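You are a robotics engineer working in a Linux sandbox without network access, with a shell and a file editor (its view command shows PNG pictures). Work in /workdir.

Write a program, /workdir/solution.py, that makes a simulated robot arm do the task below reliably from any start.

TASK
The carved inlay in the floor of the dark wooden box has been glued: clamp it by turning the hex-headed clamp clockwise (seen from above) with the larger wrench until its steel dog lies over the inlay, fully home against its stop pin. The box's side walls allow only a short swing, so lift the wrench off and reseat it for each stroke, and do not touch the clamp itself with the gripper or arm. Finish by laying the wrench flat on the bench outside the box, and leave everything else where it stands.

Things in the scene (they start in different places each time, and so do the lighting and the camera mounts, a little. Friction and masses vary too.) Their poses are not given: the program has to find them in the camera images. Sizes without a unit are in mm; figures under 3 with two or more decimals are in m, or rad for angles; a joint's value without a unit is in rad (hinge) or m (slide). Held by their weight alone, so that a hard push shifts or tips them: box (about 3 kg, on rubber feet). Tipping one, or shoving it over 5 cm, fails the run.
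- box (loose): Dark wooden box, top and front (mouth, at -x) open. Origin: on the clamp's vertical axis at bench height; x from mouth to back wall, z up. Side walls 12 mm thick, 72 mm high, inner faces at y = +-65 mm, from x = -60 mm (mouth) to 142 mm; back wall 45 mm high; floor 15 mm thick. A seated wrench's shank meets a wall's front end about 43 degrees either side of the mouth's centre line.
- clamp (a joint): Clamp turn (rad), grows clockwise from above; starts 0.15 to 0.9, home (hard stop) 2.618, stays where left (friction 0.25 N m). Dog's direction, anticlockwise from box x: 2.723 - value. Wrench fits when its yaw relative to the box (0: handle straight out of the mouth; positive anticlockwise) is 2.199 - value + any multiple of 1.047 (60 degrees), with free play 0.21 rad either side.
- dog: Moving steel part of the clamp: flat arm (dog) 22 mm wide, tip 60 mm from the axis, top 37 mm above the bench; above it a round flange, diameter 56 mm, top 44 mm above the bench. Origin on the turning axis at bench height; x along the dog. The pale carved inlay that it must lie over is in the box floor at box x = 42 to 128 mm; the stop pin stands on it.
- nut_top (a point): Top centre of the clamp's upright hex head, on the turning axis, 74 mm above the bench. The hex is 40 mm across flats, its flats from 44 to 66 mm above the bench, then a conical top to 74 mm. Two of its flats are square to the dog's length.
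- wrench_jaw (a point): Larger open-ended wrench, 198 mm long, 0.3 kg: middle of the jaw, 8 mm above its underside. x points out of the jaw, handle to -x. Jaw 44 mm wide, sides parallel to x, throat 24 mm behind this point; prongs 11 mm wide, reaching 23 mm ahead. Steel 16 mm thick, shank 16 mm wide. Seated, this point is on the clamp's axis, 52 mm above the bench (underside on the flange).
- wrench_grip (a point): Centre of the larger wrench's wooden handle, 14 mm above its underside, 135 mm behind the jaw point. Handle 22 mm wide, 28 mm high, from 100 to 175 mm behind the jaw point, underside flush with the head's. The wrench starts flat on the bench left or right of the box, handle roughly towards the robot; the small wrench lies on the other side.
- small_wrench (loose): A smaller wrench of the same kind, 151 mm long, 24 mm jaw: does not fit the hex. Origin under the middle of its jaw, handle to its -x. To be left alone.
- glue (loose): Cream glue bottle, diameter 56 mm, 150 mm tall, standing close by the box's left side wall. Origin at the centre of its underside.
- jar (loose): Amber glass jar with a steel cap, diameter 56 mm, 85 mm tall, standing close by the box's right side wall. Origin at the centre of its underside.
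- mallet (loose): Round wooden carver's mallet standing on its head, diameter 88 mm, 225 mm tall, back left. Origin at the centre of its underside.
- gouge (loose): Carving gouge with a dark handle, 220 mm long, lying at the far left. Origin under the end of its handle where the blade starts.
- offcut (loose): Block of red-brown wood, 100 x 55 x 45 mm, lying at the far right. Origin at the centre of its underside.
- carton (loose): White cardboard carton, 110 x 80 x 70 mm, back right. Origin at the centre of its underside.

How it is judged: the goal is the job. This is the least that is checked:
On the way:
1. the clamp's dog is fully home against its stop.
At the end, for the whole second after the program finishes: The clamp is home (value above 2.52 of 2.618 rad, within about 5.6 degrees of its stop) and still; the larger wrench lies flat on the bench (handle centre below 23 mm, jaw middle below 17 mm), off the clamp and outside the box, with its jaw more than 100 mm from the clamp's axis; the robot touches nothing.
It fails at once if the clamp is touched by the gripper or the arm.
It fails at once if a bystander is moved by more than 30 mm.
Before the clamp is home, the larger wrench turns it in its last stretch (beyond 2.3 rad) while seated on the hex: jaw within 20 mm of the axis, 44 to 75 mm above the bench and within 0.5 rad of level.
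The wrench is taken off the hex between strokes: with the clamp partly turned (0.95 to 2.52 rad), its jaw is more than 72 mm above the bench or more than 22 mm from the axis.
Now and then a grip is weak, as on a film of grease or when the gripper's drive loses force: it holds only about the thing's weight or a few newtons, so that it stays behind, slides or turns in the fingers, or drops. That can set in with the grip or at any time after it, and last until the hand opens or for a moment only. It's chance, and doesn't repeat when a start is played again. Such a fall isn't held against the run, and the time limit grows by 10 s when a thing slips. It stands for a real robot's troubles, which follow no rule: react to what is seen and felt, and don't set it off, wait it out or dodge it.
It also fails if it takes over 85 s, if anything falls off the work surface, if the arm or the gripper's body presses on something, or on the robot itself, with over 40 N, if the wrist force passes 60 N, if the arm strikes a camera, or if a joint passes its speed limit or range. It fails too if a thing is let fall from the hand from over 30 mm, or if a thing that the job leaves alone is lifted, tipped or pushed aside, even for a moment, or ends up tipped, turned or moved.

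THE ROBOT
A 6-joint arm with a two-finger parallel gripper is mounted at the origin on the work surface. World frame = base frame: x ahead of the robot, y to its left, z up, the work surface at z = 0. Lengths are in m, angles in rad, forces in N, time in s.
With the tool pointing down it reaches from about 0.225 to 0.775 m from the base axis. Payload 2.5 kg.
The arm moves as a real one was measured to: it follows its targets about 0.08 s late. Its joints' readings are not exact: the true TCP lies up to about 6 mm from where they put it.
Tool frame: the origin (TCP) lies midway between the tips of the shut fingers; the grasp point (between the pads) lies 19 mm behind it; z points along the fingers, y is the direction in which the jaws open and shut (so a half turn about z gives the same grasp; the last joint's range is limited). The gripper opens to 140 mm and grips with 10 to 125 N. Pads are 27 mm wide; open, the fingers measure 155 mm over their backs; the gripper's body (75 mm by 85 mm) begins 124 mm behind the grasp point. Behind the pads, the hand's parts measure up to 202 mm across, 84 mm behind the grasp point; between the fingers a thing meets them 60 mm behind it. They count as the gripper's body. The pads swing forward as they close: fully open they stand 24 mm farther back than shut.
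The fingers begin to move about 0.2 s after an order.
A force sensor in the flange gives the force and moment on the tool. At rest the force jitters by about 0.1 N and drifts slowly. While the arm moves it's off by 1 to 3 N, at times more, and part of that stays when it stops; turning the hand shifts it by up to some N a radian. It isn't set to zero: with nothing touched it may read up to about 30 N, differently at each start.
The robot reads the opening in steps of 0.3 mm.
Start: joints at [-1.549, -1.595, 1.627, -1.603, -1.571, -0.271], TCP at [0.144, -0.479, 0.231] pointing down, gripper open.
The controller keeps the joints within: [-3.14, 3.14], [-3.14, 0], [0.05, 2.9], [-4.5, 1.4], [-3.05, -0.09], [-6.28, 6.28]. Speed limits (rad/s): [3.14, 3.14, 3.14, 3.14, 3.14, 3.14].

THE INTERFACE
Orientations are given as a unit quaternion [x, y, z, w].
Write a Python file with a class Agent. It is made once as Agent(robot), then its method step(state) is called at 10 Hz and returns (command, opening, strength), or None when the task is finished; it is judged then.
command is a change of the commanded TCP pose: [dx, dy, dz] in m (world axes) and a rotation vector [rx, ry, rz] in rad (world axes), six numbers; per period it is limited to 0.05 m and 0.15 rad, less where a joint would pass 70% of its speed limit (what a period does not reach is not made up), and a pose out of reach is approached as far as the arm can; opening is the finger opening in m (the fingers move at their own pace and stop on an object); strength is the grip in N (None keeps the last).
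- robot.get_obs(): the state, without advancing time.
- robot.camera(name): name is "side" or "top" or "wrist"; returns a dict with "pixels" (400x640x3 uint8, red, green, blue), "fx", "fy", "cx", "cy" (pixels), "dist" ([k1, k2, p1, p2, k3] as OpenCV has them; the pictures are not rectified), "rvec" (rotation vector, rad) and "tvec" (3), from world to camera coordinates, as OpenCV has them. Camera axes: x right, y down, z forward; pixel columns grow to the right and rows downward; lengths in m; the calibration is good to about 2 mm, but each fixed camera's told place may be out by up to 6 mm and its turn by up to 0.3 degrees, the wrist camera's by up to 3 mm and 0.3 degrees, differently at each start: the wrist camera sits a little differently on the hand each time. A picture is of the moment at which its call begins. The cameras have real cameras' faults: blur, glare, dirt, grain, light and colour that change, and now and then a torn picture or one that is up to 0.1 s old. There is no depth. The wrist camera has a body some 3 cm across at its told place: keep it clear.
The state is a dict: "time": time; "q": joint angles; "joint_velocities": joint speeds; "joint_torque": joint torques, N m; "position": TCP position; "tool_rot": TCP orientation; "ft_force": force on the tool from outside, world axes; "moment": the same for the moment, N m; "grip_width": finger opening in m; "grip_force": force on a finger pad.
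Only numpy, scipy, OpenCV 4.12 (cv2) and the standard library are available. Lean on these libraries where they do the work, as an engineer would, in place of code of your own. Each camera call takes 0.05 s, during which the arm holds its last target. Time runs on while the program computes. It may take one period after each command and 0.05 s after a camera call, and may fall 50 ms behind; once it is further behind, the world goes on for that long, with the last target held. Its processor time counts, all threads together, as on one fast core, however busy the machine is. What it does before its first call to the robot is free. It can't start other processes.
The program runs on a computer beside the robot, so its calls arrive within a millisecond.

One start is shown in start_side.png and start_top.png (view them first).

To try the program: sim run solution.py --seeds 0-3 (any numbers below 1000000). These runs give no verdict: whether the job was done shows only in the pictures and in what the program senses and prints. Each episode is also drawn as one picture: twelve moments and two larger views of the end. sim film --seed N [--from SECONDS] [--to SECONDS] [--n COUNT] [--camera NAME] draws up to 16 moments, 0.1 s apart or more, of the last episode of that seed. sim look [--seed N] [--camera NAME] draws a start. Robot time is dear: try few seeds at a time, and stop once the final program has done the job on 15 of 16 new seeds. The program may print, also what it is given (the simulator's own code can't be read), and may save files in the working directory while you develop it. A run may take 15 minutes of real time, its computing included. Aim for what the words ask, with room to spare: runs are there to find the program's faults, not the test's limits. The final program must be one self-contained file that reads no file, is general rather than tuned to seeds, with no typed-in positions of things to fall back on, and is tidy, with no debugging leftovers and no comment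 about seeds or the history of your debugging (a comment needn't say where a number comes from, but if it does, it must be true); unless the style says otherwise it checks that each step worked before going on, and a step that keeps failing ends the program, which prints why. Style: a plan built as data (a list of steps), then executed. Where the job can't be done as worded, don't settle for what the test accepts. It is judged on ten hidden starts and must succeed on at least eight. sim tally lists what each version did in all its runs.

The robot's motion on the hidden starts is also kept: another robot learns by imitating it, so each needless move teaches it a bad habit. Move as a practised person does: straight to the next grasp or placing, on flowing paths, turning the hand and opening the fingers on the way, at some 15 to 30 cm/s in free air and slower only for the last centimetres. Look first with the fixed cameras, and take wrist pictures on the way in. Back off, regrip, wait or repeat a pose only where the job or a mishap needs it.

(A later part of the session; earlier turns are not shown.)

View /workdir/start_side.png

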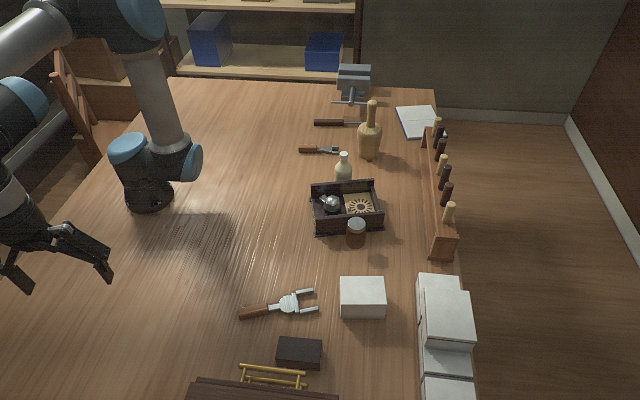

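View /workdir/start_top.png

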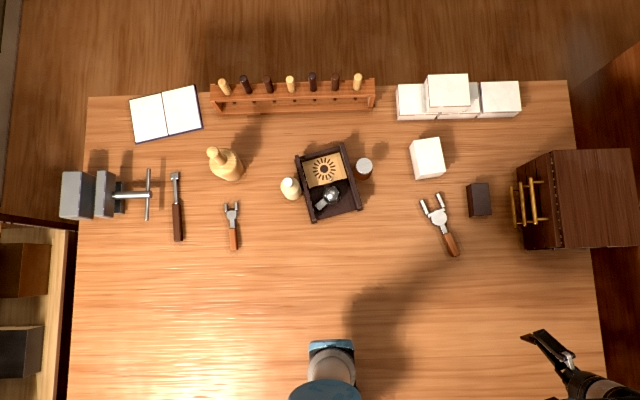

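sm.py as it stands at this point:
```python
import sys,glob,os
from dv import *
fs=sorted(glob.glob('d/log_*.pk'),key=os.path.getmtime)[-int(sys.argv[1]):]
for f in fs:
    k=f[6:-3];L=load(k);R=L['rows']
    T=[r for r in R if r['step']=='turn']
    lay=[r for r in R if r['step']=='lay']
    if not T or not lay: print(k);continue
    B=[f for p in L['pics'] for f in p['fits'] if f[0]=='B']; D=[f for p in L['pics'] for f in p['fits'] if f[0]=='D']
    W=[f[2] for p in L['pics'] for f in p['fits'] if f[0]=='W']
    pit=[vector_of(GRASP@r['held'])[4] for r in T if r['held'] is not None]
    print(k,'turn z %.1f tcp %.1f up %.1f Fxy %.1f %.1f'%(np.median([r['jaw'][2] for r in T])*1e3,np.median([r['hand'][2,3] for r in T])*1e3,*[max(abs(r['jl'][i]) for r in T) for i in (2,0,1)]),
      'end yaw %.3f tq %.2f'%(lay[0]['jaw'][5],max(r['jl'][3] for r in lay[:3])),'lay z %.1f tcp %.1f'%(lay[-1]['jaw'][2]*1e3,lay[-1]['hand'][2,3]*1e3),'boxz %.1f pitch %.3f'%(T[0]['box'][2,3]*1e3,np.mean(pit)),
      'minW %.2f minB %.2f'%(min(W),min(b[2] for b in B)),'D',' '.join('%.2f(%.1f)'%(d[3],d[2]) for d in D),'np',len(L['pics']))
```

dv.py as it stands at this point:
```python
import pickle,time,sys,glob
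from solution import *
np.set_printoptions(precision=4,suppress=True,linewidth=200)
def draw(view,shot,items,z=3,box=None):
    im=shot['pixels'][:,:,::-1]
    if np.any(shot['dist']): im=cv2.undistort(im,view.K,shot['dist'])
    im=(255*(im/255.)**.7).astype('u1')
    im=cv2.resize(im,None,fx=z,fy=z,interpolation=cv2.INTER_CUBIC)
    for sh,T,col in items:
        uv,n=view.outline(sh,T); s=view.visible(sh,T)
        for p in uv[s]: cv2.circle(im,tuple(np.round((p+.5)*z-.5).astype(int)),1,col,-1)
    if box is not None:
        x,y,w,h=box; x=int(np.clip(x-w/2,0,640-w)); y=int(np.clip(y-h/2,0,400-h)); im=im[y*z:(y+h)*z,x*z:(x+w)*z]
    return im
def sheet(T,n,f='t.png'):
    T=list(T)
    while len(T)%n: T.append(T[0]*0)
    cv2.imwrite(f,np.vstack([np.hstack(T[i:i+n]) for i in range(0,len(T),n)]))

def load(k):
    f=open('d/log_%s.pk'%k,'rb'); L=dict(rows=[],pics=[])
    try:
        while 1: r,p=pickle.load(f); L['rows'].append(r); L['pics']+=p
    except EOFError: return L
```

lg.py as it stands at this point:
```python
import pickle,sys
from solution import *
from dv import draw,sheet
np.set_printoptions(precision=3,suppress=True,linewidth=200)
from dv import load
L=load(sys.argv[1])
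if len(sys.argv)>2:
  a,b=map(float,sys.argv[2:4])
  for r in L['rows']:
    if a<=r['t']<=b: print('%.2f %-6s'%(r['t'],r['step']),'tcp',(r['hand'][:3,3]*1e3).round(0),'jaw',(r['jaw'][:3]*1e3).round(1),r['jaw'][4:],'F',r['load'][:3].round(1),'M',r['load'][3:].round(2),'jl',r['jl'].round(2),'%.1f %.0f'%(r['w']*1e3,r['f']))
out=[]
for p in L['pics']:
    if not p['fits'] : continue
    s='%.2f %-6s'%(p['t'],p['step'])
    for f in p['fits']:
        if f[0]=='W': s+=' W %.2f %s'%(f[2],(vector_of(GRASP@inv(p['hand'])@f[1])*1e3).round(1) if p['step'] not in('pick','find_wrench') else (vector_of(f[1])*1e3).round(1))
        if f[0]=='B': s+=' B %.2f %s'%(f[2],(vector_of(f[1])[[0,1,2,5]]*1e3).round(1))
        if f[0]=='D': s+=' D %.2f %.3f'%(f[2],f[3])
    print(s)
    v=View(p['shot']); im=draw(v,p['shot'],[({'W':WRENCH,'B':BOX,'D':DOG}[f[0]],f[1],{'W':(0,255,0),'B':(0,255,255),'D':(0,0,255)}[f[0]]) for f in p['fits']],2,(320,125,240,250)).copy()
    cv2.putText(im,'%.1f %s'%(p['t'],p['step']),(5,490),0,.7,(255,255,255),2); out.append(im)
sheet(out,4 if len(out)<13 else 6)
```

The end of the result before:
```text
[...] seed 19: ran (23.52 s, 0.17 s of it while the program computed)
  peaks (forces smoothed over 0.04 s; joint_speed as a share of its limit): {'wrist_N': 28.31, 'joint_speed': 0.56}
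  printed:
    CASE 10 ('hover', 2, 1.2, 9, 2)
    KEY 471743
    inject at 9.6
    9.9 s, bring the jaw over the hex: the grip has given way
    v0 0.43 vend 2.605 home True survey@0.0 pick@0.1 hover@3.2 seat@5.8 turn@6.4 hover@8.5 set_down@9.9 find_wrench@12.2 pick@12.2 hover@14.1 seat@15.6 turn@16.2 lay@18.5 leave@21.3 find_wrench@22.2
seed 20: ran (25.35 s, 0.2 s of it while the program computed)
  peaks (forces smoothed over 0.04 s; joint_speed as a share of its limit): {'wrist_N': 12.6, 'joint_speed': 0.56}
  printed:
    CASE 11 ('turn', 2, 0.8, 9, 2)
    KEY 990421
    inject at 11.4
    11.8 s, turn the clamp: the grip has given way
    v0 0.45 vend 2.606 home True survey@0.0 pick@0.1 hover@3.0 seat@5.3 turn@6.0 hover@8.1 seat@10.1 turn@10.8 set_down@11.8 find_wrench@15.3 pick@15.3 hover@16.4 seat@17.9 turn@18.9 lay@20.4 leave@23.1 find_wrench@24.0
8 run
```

```bash
cd /workdir; python3 sm.py 8; python3 - <<'E'
from dv import *
for k in '771679 494319 471743'.split():
    R=load(k)['rows'];F=np.array([r['load'] for r in R]);d=np.linalg.norm(F[:,:3]-np.median(F[:,:3],0),axis=1)
    i=np.argmax(np.abs(np.diff(F[:,2])))
    print(k)
    for r in R[i-4:i+5]: print('%.2f'%r['t'],r['step'],(r['hand'][:3,3]*1e3).round(1),r['load'].round(1),r['w'])
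E
sim tally | tail -5; ls -t pics | head -10
```

```text
297027 turn z 54.6 tcp 57.5 up 0.9 Fxy 1.8 3.9 end yaw -0.724 tq 0.27 lay z 8.8 tcp 11.6 boxz 1.8 pitch -0.013 minW 0.81 minB 0.39 D 0.67(0.9) 0.64(0.7) 0.62(0.9) 1.52(0.8) 1.54(0.9) 2.59(0.8) np 13
358397 turn z 54.7 tcp 56.7 up 0.7 Fxy 2.3 3.3 end yaw -0.740 tq 0.54 lay z 9.8 tcp 11.7 boxz 0.9 pitch 0.011 minW 0.57 minB 0.40 D 0.64(0.8) 0.64(0.5) 0.64(0.8) 1.52(0.7) 1.55(0.8) 1.55(0.8) 2.60(0.6) np 14
517275 turn z 54.8 tcp 57.8 up 1.9 Fxy 3.2 2.8 end yaw -0.739 tq 0.41 lay z 8.3 tcp 11.6 boxz 0.9 pitch 0.052 minW 0.32 minB 0.64 D 0.64(0.9) 0.66(0.8) 0.58(0.9) 1.54(0.9) 1.54(0.9) 2.60(0.8) np 16
494319 turn z 54.7 tcp 58.6 up 1.7 Fxy 2.3 2.9 end yaw -0.738 tq 0.35 lay z 10.9 tcp 14.7 boxz 2.6 pitch 0.093 minW 0.71 minB 0.14 D 0.23(0.9) 0.24(0.9) 0.20(0.4) 0.20(0.4) 0.48(0.1) 0.89(0.2) 0.49(0.9) 1.53(0.9) 1.54(0.9) 2.60(0.8) np 15
186628 turn z 54.7 tcp 58.2 up 0.2 Fxy 2.7 2.6 end yaw -0.741 tq 0.74 lay z 69.8 tcp 73.1 boxz 1.9 pitch -0.011 minW 0.74 minB 0.36 D 0.28(0.8) 0.35(0.7) 0.32(0.4) 0.32(0.4) 0.51(0.1) 0.94(0.2) 0.50(0.9) 1.54(0.9) 1.55(0.9) 2.60(0.8) np 15
771679 turn z 54.5 tcp 58.2 up 1.6 Fxy 1.9 3.1 end yaw -0.736 tq 0.36 lay z 6.8 tcp 10.4 boxz 2.8 pitch 0.025 minW 0.66 minB 0.65 D 0.93(0.9) 0.92(0.7) 0.87(0.9) 1.50(0.8) 1.52(0.9) 2.59(0.8) np 14
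471743 turn z 54.6 tcp 56.9 up 1.0 Fxy 2.2 2.3 end yaw -0.750 tq 1.17 lay z 9.2 tcp 11.6 boxz 1.1 pitch 0.008 minW 0.64 minB 0.51 D 0.43(0.9) 0.38(0.5) 0.38(0.9) 1.52(0.9) 1.53(0.9) 1.53(0.9) 2.60(0.8) np 14
990421 turn z 54.7 tcp 57.5 up 0.9 Fxy 2.7 3.0 end yaw -0.723 tq 0.32 lay z 7.5 tcp 10.4 boxz 1.6 pitch -0.001 minW 0.78 minB 0.60 D 0.45(0.9) 0.44(0.6) 0.45(0.9) 1.55(0.9) 1.55(0.9) 1.99(0.8) 1.99(0.8) 2.61(0.8) np 14
771679
5.18 set_down [307.4 -92.3  52. ] [-1.5 -2.8  1.4  0.1  0.1  0.1] 0.030024
5.28 set_down [306.  -92.3  44.9] [-0.6 -3.   0.5  0.1  0.1  0.1] 0.030024
5.38 set_down [305.1 -92.2  38.2] [-0.9 -2.1  0.5  0.1  0.1  0.1] 0.030024
5.48 set_down [304.8 -92.2  33. ] [-1.3 -2.8  0.3  0.1  0.1  0.1] 0.030024
5.58 set_down [304.7 -92.2  29.9] [-1.2 -3.   1.5  0.2  0.1  0.1] 0.030024
5.68 set_down [305.2 -92.7  29.4] [-12.1   2.8  40.4   2.8   3.9   0.4] 0.030024
5.78 set_down [305.5 -93.1  29.6] [-10.2   0.8  29.1   1.9   3.    0.4] 0.030024
5.88 set_down [305.4 -93.   29.8] [-4.3 -2.  10.   0.5  0.9  0.2] 0.030024
5.98 set_down [305.4 -93.   29.8] [-4.  -2.1 10.2  0.4  0.8  0.2] 0.030024
494319
25.43 lay [389.9  23.3  33.2] [ 0.6 -1.5  5.1 -0.   0.7  0. ] 0.016402
25.52 lay [389.8  23.3  26. ] [ 0.1 -2.1  5.3 -0.   0.7  0. ] 0.016402
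25.62 lay [389.8  23.3  21.3] [ 0.6 -1.5  4.7 -0.   0.7  0. ] 0.016402
25.73 lay [389.8  23.3  18.1] [ 0.9 -0.6  5.4  0.   0.7  0. ] 0.016402
25.82 lay [389.8  23.3  16. ] [ 0.9 -1.6  5.9 -0.   0.7  0. ] 0.016402
25.93 lay [390.3  23.2  14.7] [-4.5  2.4 34.7  0.8  3.3 -0. ] 0.016402
26.02 leave [390.8  22.9  14.8] [-1.7  1.1 26.7  0.4  2.3 -0. ] 0.016402
26.12 leave [390.6  22.9  15.1] [ 0.1 -0.5 15.7 -0.1  1.2  0. ] 0.016402
26.23 leave [390.7  22.9  15.1] [ 0.8 -0.8 15.5 -0.1  1.   0. ] 0.016402
471743
10.62 set_down [492.6  39.7  61. ] [-1.8 -1.3 18.9  0.2  0.3  0. ] 0.030024
10.72 set_down [492.3  39.7  54.1] [-1.2 -0.7 18.   0.2  0.2  0. ] 0.030024
10.82 set_down [492.2  39.7  47.8] [-0.9 -0.2 18.6  0.2  0.2  0. ] 0.030024
10.93 set_down [492.4  39.6  43.1] [-0.6 -0.4 31.2  0.3  0.1  0. ] 0.030024
11.03 set_down [493.   39.4  42.6] [-8.4  0.5 42.3  0.5  2.6 -0.1] 0.030024
11.12 set_down [491.6  39.4  43.6] [ 0.7 -1.1 21.   0.2 -0.2  0. ] 0.030024
11.22 set_down [486.4  38.9  43.2] [ 0.  -1.1 19.2  0.2  0.2  0. ] 0.030024
11.32 set_down [480.8  38.3  43.1] [ 0.6 -0.1 18.7  0.2  0.3  0. ] 0.030024
11.43 set_down [477.9  38.   42.9] [-0.4 -0.9 18.7  0.2  0.3  0. ] 0.030024
version 6, dev.py: 2 runs, on seeds 1-2; peak wrist force 37 N, highest fall 2 mm, largest shift of a thing to be left alone 0 mm
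version 7, dev.py: 6 runs, on seeds 3-8; peak wrist force 34 N, highest fall 0 mm, largest shift of a thing to be left alone 0 mm
version 8, dev.py: 4 runs, on seeds 9-12; peak wrist force 30 N, highest fall 1 mm, largest shift of a thing to be left alone 0 mm
version 9, dev.py: 8 runs, on seeds 13-20; peak wrist force 45 N, highest fall 48 mm, largest shift of a thing to be left alone 0 mm
The program as it stands hasn't run.
film_39_20.png
film_39_19.png
film_39_18.png
film_39_17.png
film_39_16.png
film_39_15.png
film_39_14.png
film_39_13.png
part_1_12.png
film_31_12.png
```

```bash
cd /workdir; python3 lg.py 494319 9.0 11.2 | cut -c1-160
```

View /workdir/t.png

View /workdir/pics/film_39_13.png

```text
9.07 set_down tcp [460.  91.  18.] jaw [-71.2  10.4  16.9] [ 0.003 -0.104] F [-0.8  2.7 11.6] M [ 0.03  0.42 -0.02] jl [0. 0. 0. 0.] 17.2 98
9.18 set_down tcp [460.  91.  17.] jaw [-71.2  10.3  15.7] [ 0.003 -0.104] F [-1.4  2.2 11.3] M [ 0.03  0.42 -0.  ] jl [0. 0. 0. 0.] 17.2 98
9.28 set_down tcp [460.  91.  16.] jaw [0. 0. 0.] [0. 0.] F [-1.3  1.9 11. ] M [ 0.03  0.42 -0.01] jl [0. 0. 0. 0.] 17.2 98
9.38 set_down tcp [460.  91.  15.] jaw [0. 0. 0.] [0. 0.] F [-1.   1.9 10.5] M [ 0.03  0.41 -0.01] jl [0. 0. 0. 0.] 21.7 4
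9.47 set_down tcp [460.  91.  15.] jaw [0. 0. 0.] [0. 0.] F [-1.4  1.9 10.8] M [ 0.02  0.43 -0.  ] jl [0. 0. 0. 0.] 21.7 4
9.57 pick   tcp [460.  91.  15.] jaw [0. 0. 0.] [0. 0.] F [-0.7  1.9 12. ] M [-0.01  0.39 -0.01] jl [0. 0. 0. 0.] 44.2 0
9.72 pick   tcp [459.  91.  15.] jaw [0. 0. 0.] [0. 0.] F [ 0.4  2.4 13.1] M [ 0.    0.32 -0.02] jl [0. 0. 0. 0.] 55.0 0
9.82 pick   tcp [456.  91.  13.] jaw [0. 0. 0.] [0. 0.] F [-0.3  3.  13.5] M [-0.    0.36 -0.03] jl [0. 0. 0. 0.] 55.0 0
9.93 pick   tcp [450.  92.  12.] jaw [0. 0. 0.] [0. 0.] F [-0.2  2.  13.3] M [-0.01  0.55 -0.02] jl [0. 0. 0. 0.] 55.0 0
10.03 pick   tcp [447.  92.  11.] jaw [0. 0. 0.] [0. 0.] F [-1.2  2.  12.5] M [-0.02  0.63 -0.01] jl [0. 0. 0. 0.] 55.0 0
10.12 pick   tcp [447.  92.  11.] jaw [0. 0. 0.] [0. 0.] F [-0.1  2.4 13. ] M [-0.01  0.53 -0.02] jl [0. 0. 0. 0.] 55.0 0
10.22 pick   tcp [447.  92.  11.] jaw [0. 0. 0.] [0. 0.] F [-0.1  2.7 12.6] M [-0.01  0.53 -0.02] jl [0. 0. 0. 0.] 32.5 0
10.32 hover  tcp [447.  92.  11.] jaw [-82.7  11.5  15.9] [-0.042 -0.104] F [-3.6  2.4 23.9] M [-0.03  1.59  0.  ] jl [0. 0. 0. 0.] 17.2 98
10.43 hover  tcp [446.  92.  12.] jaw [-83.5  11.4  15.9] [-0.038 -0.104] F [-0.7  1.3 10.3] M [ 0.01  0.5  -0.01] jl [0. 0. 0. 0.] 17.2 98
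10.53 hover  tcp [445.  92.  16.] jaw [-85.1  11.5  19.2] [-0.027 -0.104] F [-1.   1.6 10.3] M [-0.01  0.68 -0.02] jl [0. 0. 0. 0.] 17.2 98
10.62 hover  tcp [443.  93.  28.] jaw [-86.6  11.7  29. ] [-0.014 -0.104] F [0.4 1.6 9.1] M [-0.    0.6  -0.03] jl [0. 0. 0. 0.] 17.2 98
10.72 hover  tcp [442.  93.  46.] jaw [-87.8  10.4  41.6] [ 0.027 -0.104] F [-0.7  3.1  8.5] M [ 0.    0.54 -0.02] jl [0. 0. 0. 0.] 17.2 98
10.88 hover  tcp [442.  93.  69.] jaw [-88.3  10.6  63.9] [ 0.028 -0.104] F [-0.6  1.9  8.4] M [-0.02  0.61 -0.01] jl [0. 0. 0. 0.] 17.2 98
10.97 hover  tcp [442.  94.  84.] jaw [-88.1  11.   80.2] [ 0.019 -0.104] F [-1.1  2.2 10.5] M [ 0.01  0.58 -0.02] jl [0. 0. 0. 0.] 17.2 98
11.07 hover  tcp [443.  94.  93.] jaw [-87.6  10.9  90.7] [ 0.012 -0.105] F [-1.4  2.6 10.4] M [ 0.01  0.57 -0.01] jl [0. 0. 0. 0.] 17.2 98
11.18 hover  tcp [445.  92.  97.] jaw [-85.1   9.7  94.7] [ 0.008 -0.107] F [-0.4  1.4 10.1] M [ 0.03  0.67 -0.  ] jl [0. 0. 0. 0.] 17.2 98
0.10 survey D 0.86 0.231
3.42 pick   W 0.79 [475.3 269.5  14.    0.   -0.1 338. ]
4.88 hover  W 0.86 [ -1.3  -2.   -0.   -0.  -19.4   2.6]
6.12 set_down W 0.71 [-20.   -2.   -0.    0.  549.1  24.7]
9.57 find_wrench W 0.92 [ 446.7   92.    13.3  -19.3  -39.1 -220.6]
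10.72 hover  W 0.89 [ 0.2 -1.4 -0.1 -0.  30.9  0. ] B 0.14 [ 658.8   42.3   -0.1 -109.3]
11.47 hover  W 0.85 [ 0.3 -1.6 -0.1 -0.  37.4  1.4] B 0.55 [ 661.    39.9    2.4 -108.6] D 0.92 0.236
12.03 hover  W 0.84 [-0.3 -1.3 -0.  -0.  93.7 -7. ] B 0.88 [ 663.7   38.7    2.6 -111.7] D 0.36 0.201 D 0.36 0.201
14.57 hover  W 0.87 [-0.5 -0.8 -0.  -0.  94.4 -9.1] B 0.87 [ 663.2   38.5    1.7 -110.7] D 0.09 0.485 D 0.20 0.894
15.93 hover  W 0.86 [-0.4 -1.3 -0.  -0.  92.8 -5.3] B 0.88 [ 663.9   38.3    2.7 -104. ] D 0.94 0.493
19.27 hover  W 0.86 [ -0.4  -0.8  -0.1  -0.   97.9 -10.3] B 0.88 [ 663.1   38.7    2.3 -112.5] D 0.93 1.532
20.73 hover  W 0.87 [-0.5 -1.4 -0.  -0.  92.5 -3.2] B 0.87 [ 663.9   38.3    2.7 -104.3] D 0.92 1.538
24.18 lay    W 0.83 [ -0.4  -0.7  -0.1  -0.   93.8 -10.3] B 0.83 [ 662.9   38.6    2.  -110.4] D 0.82 2.602
26.93 find_wrench W 0.91 [390.1  21.8  14.5 -22.4 -28.1  57.4]
```

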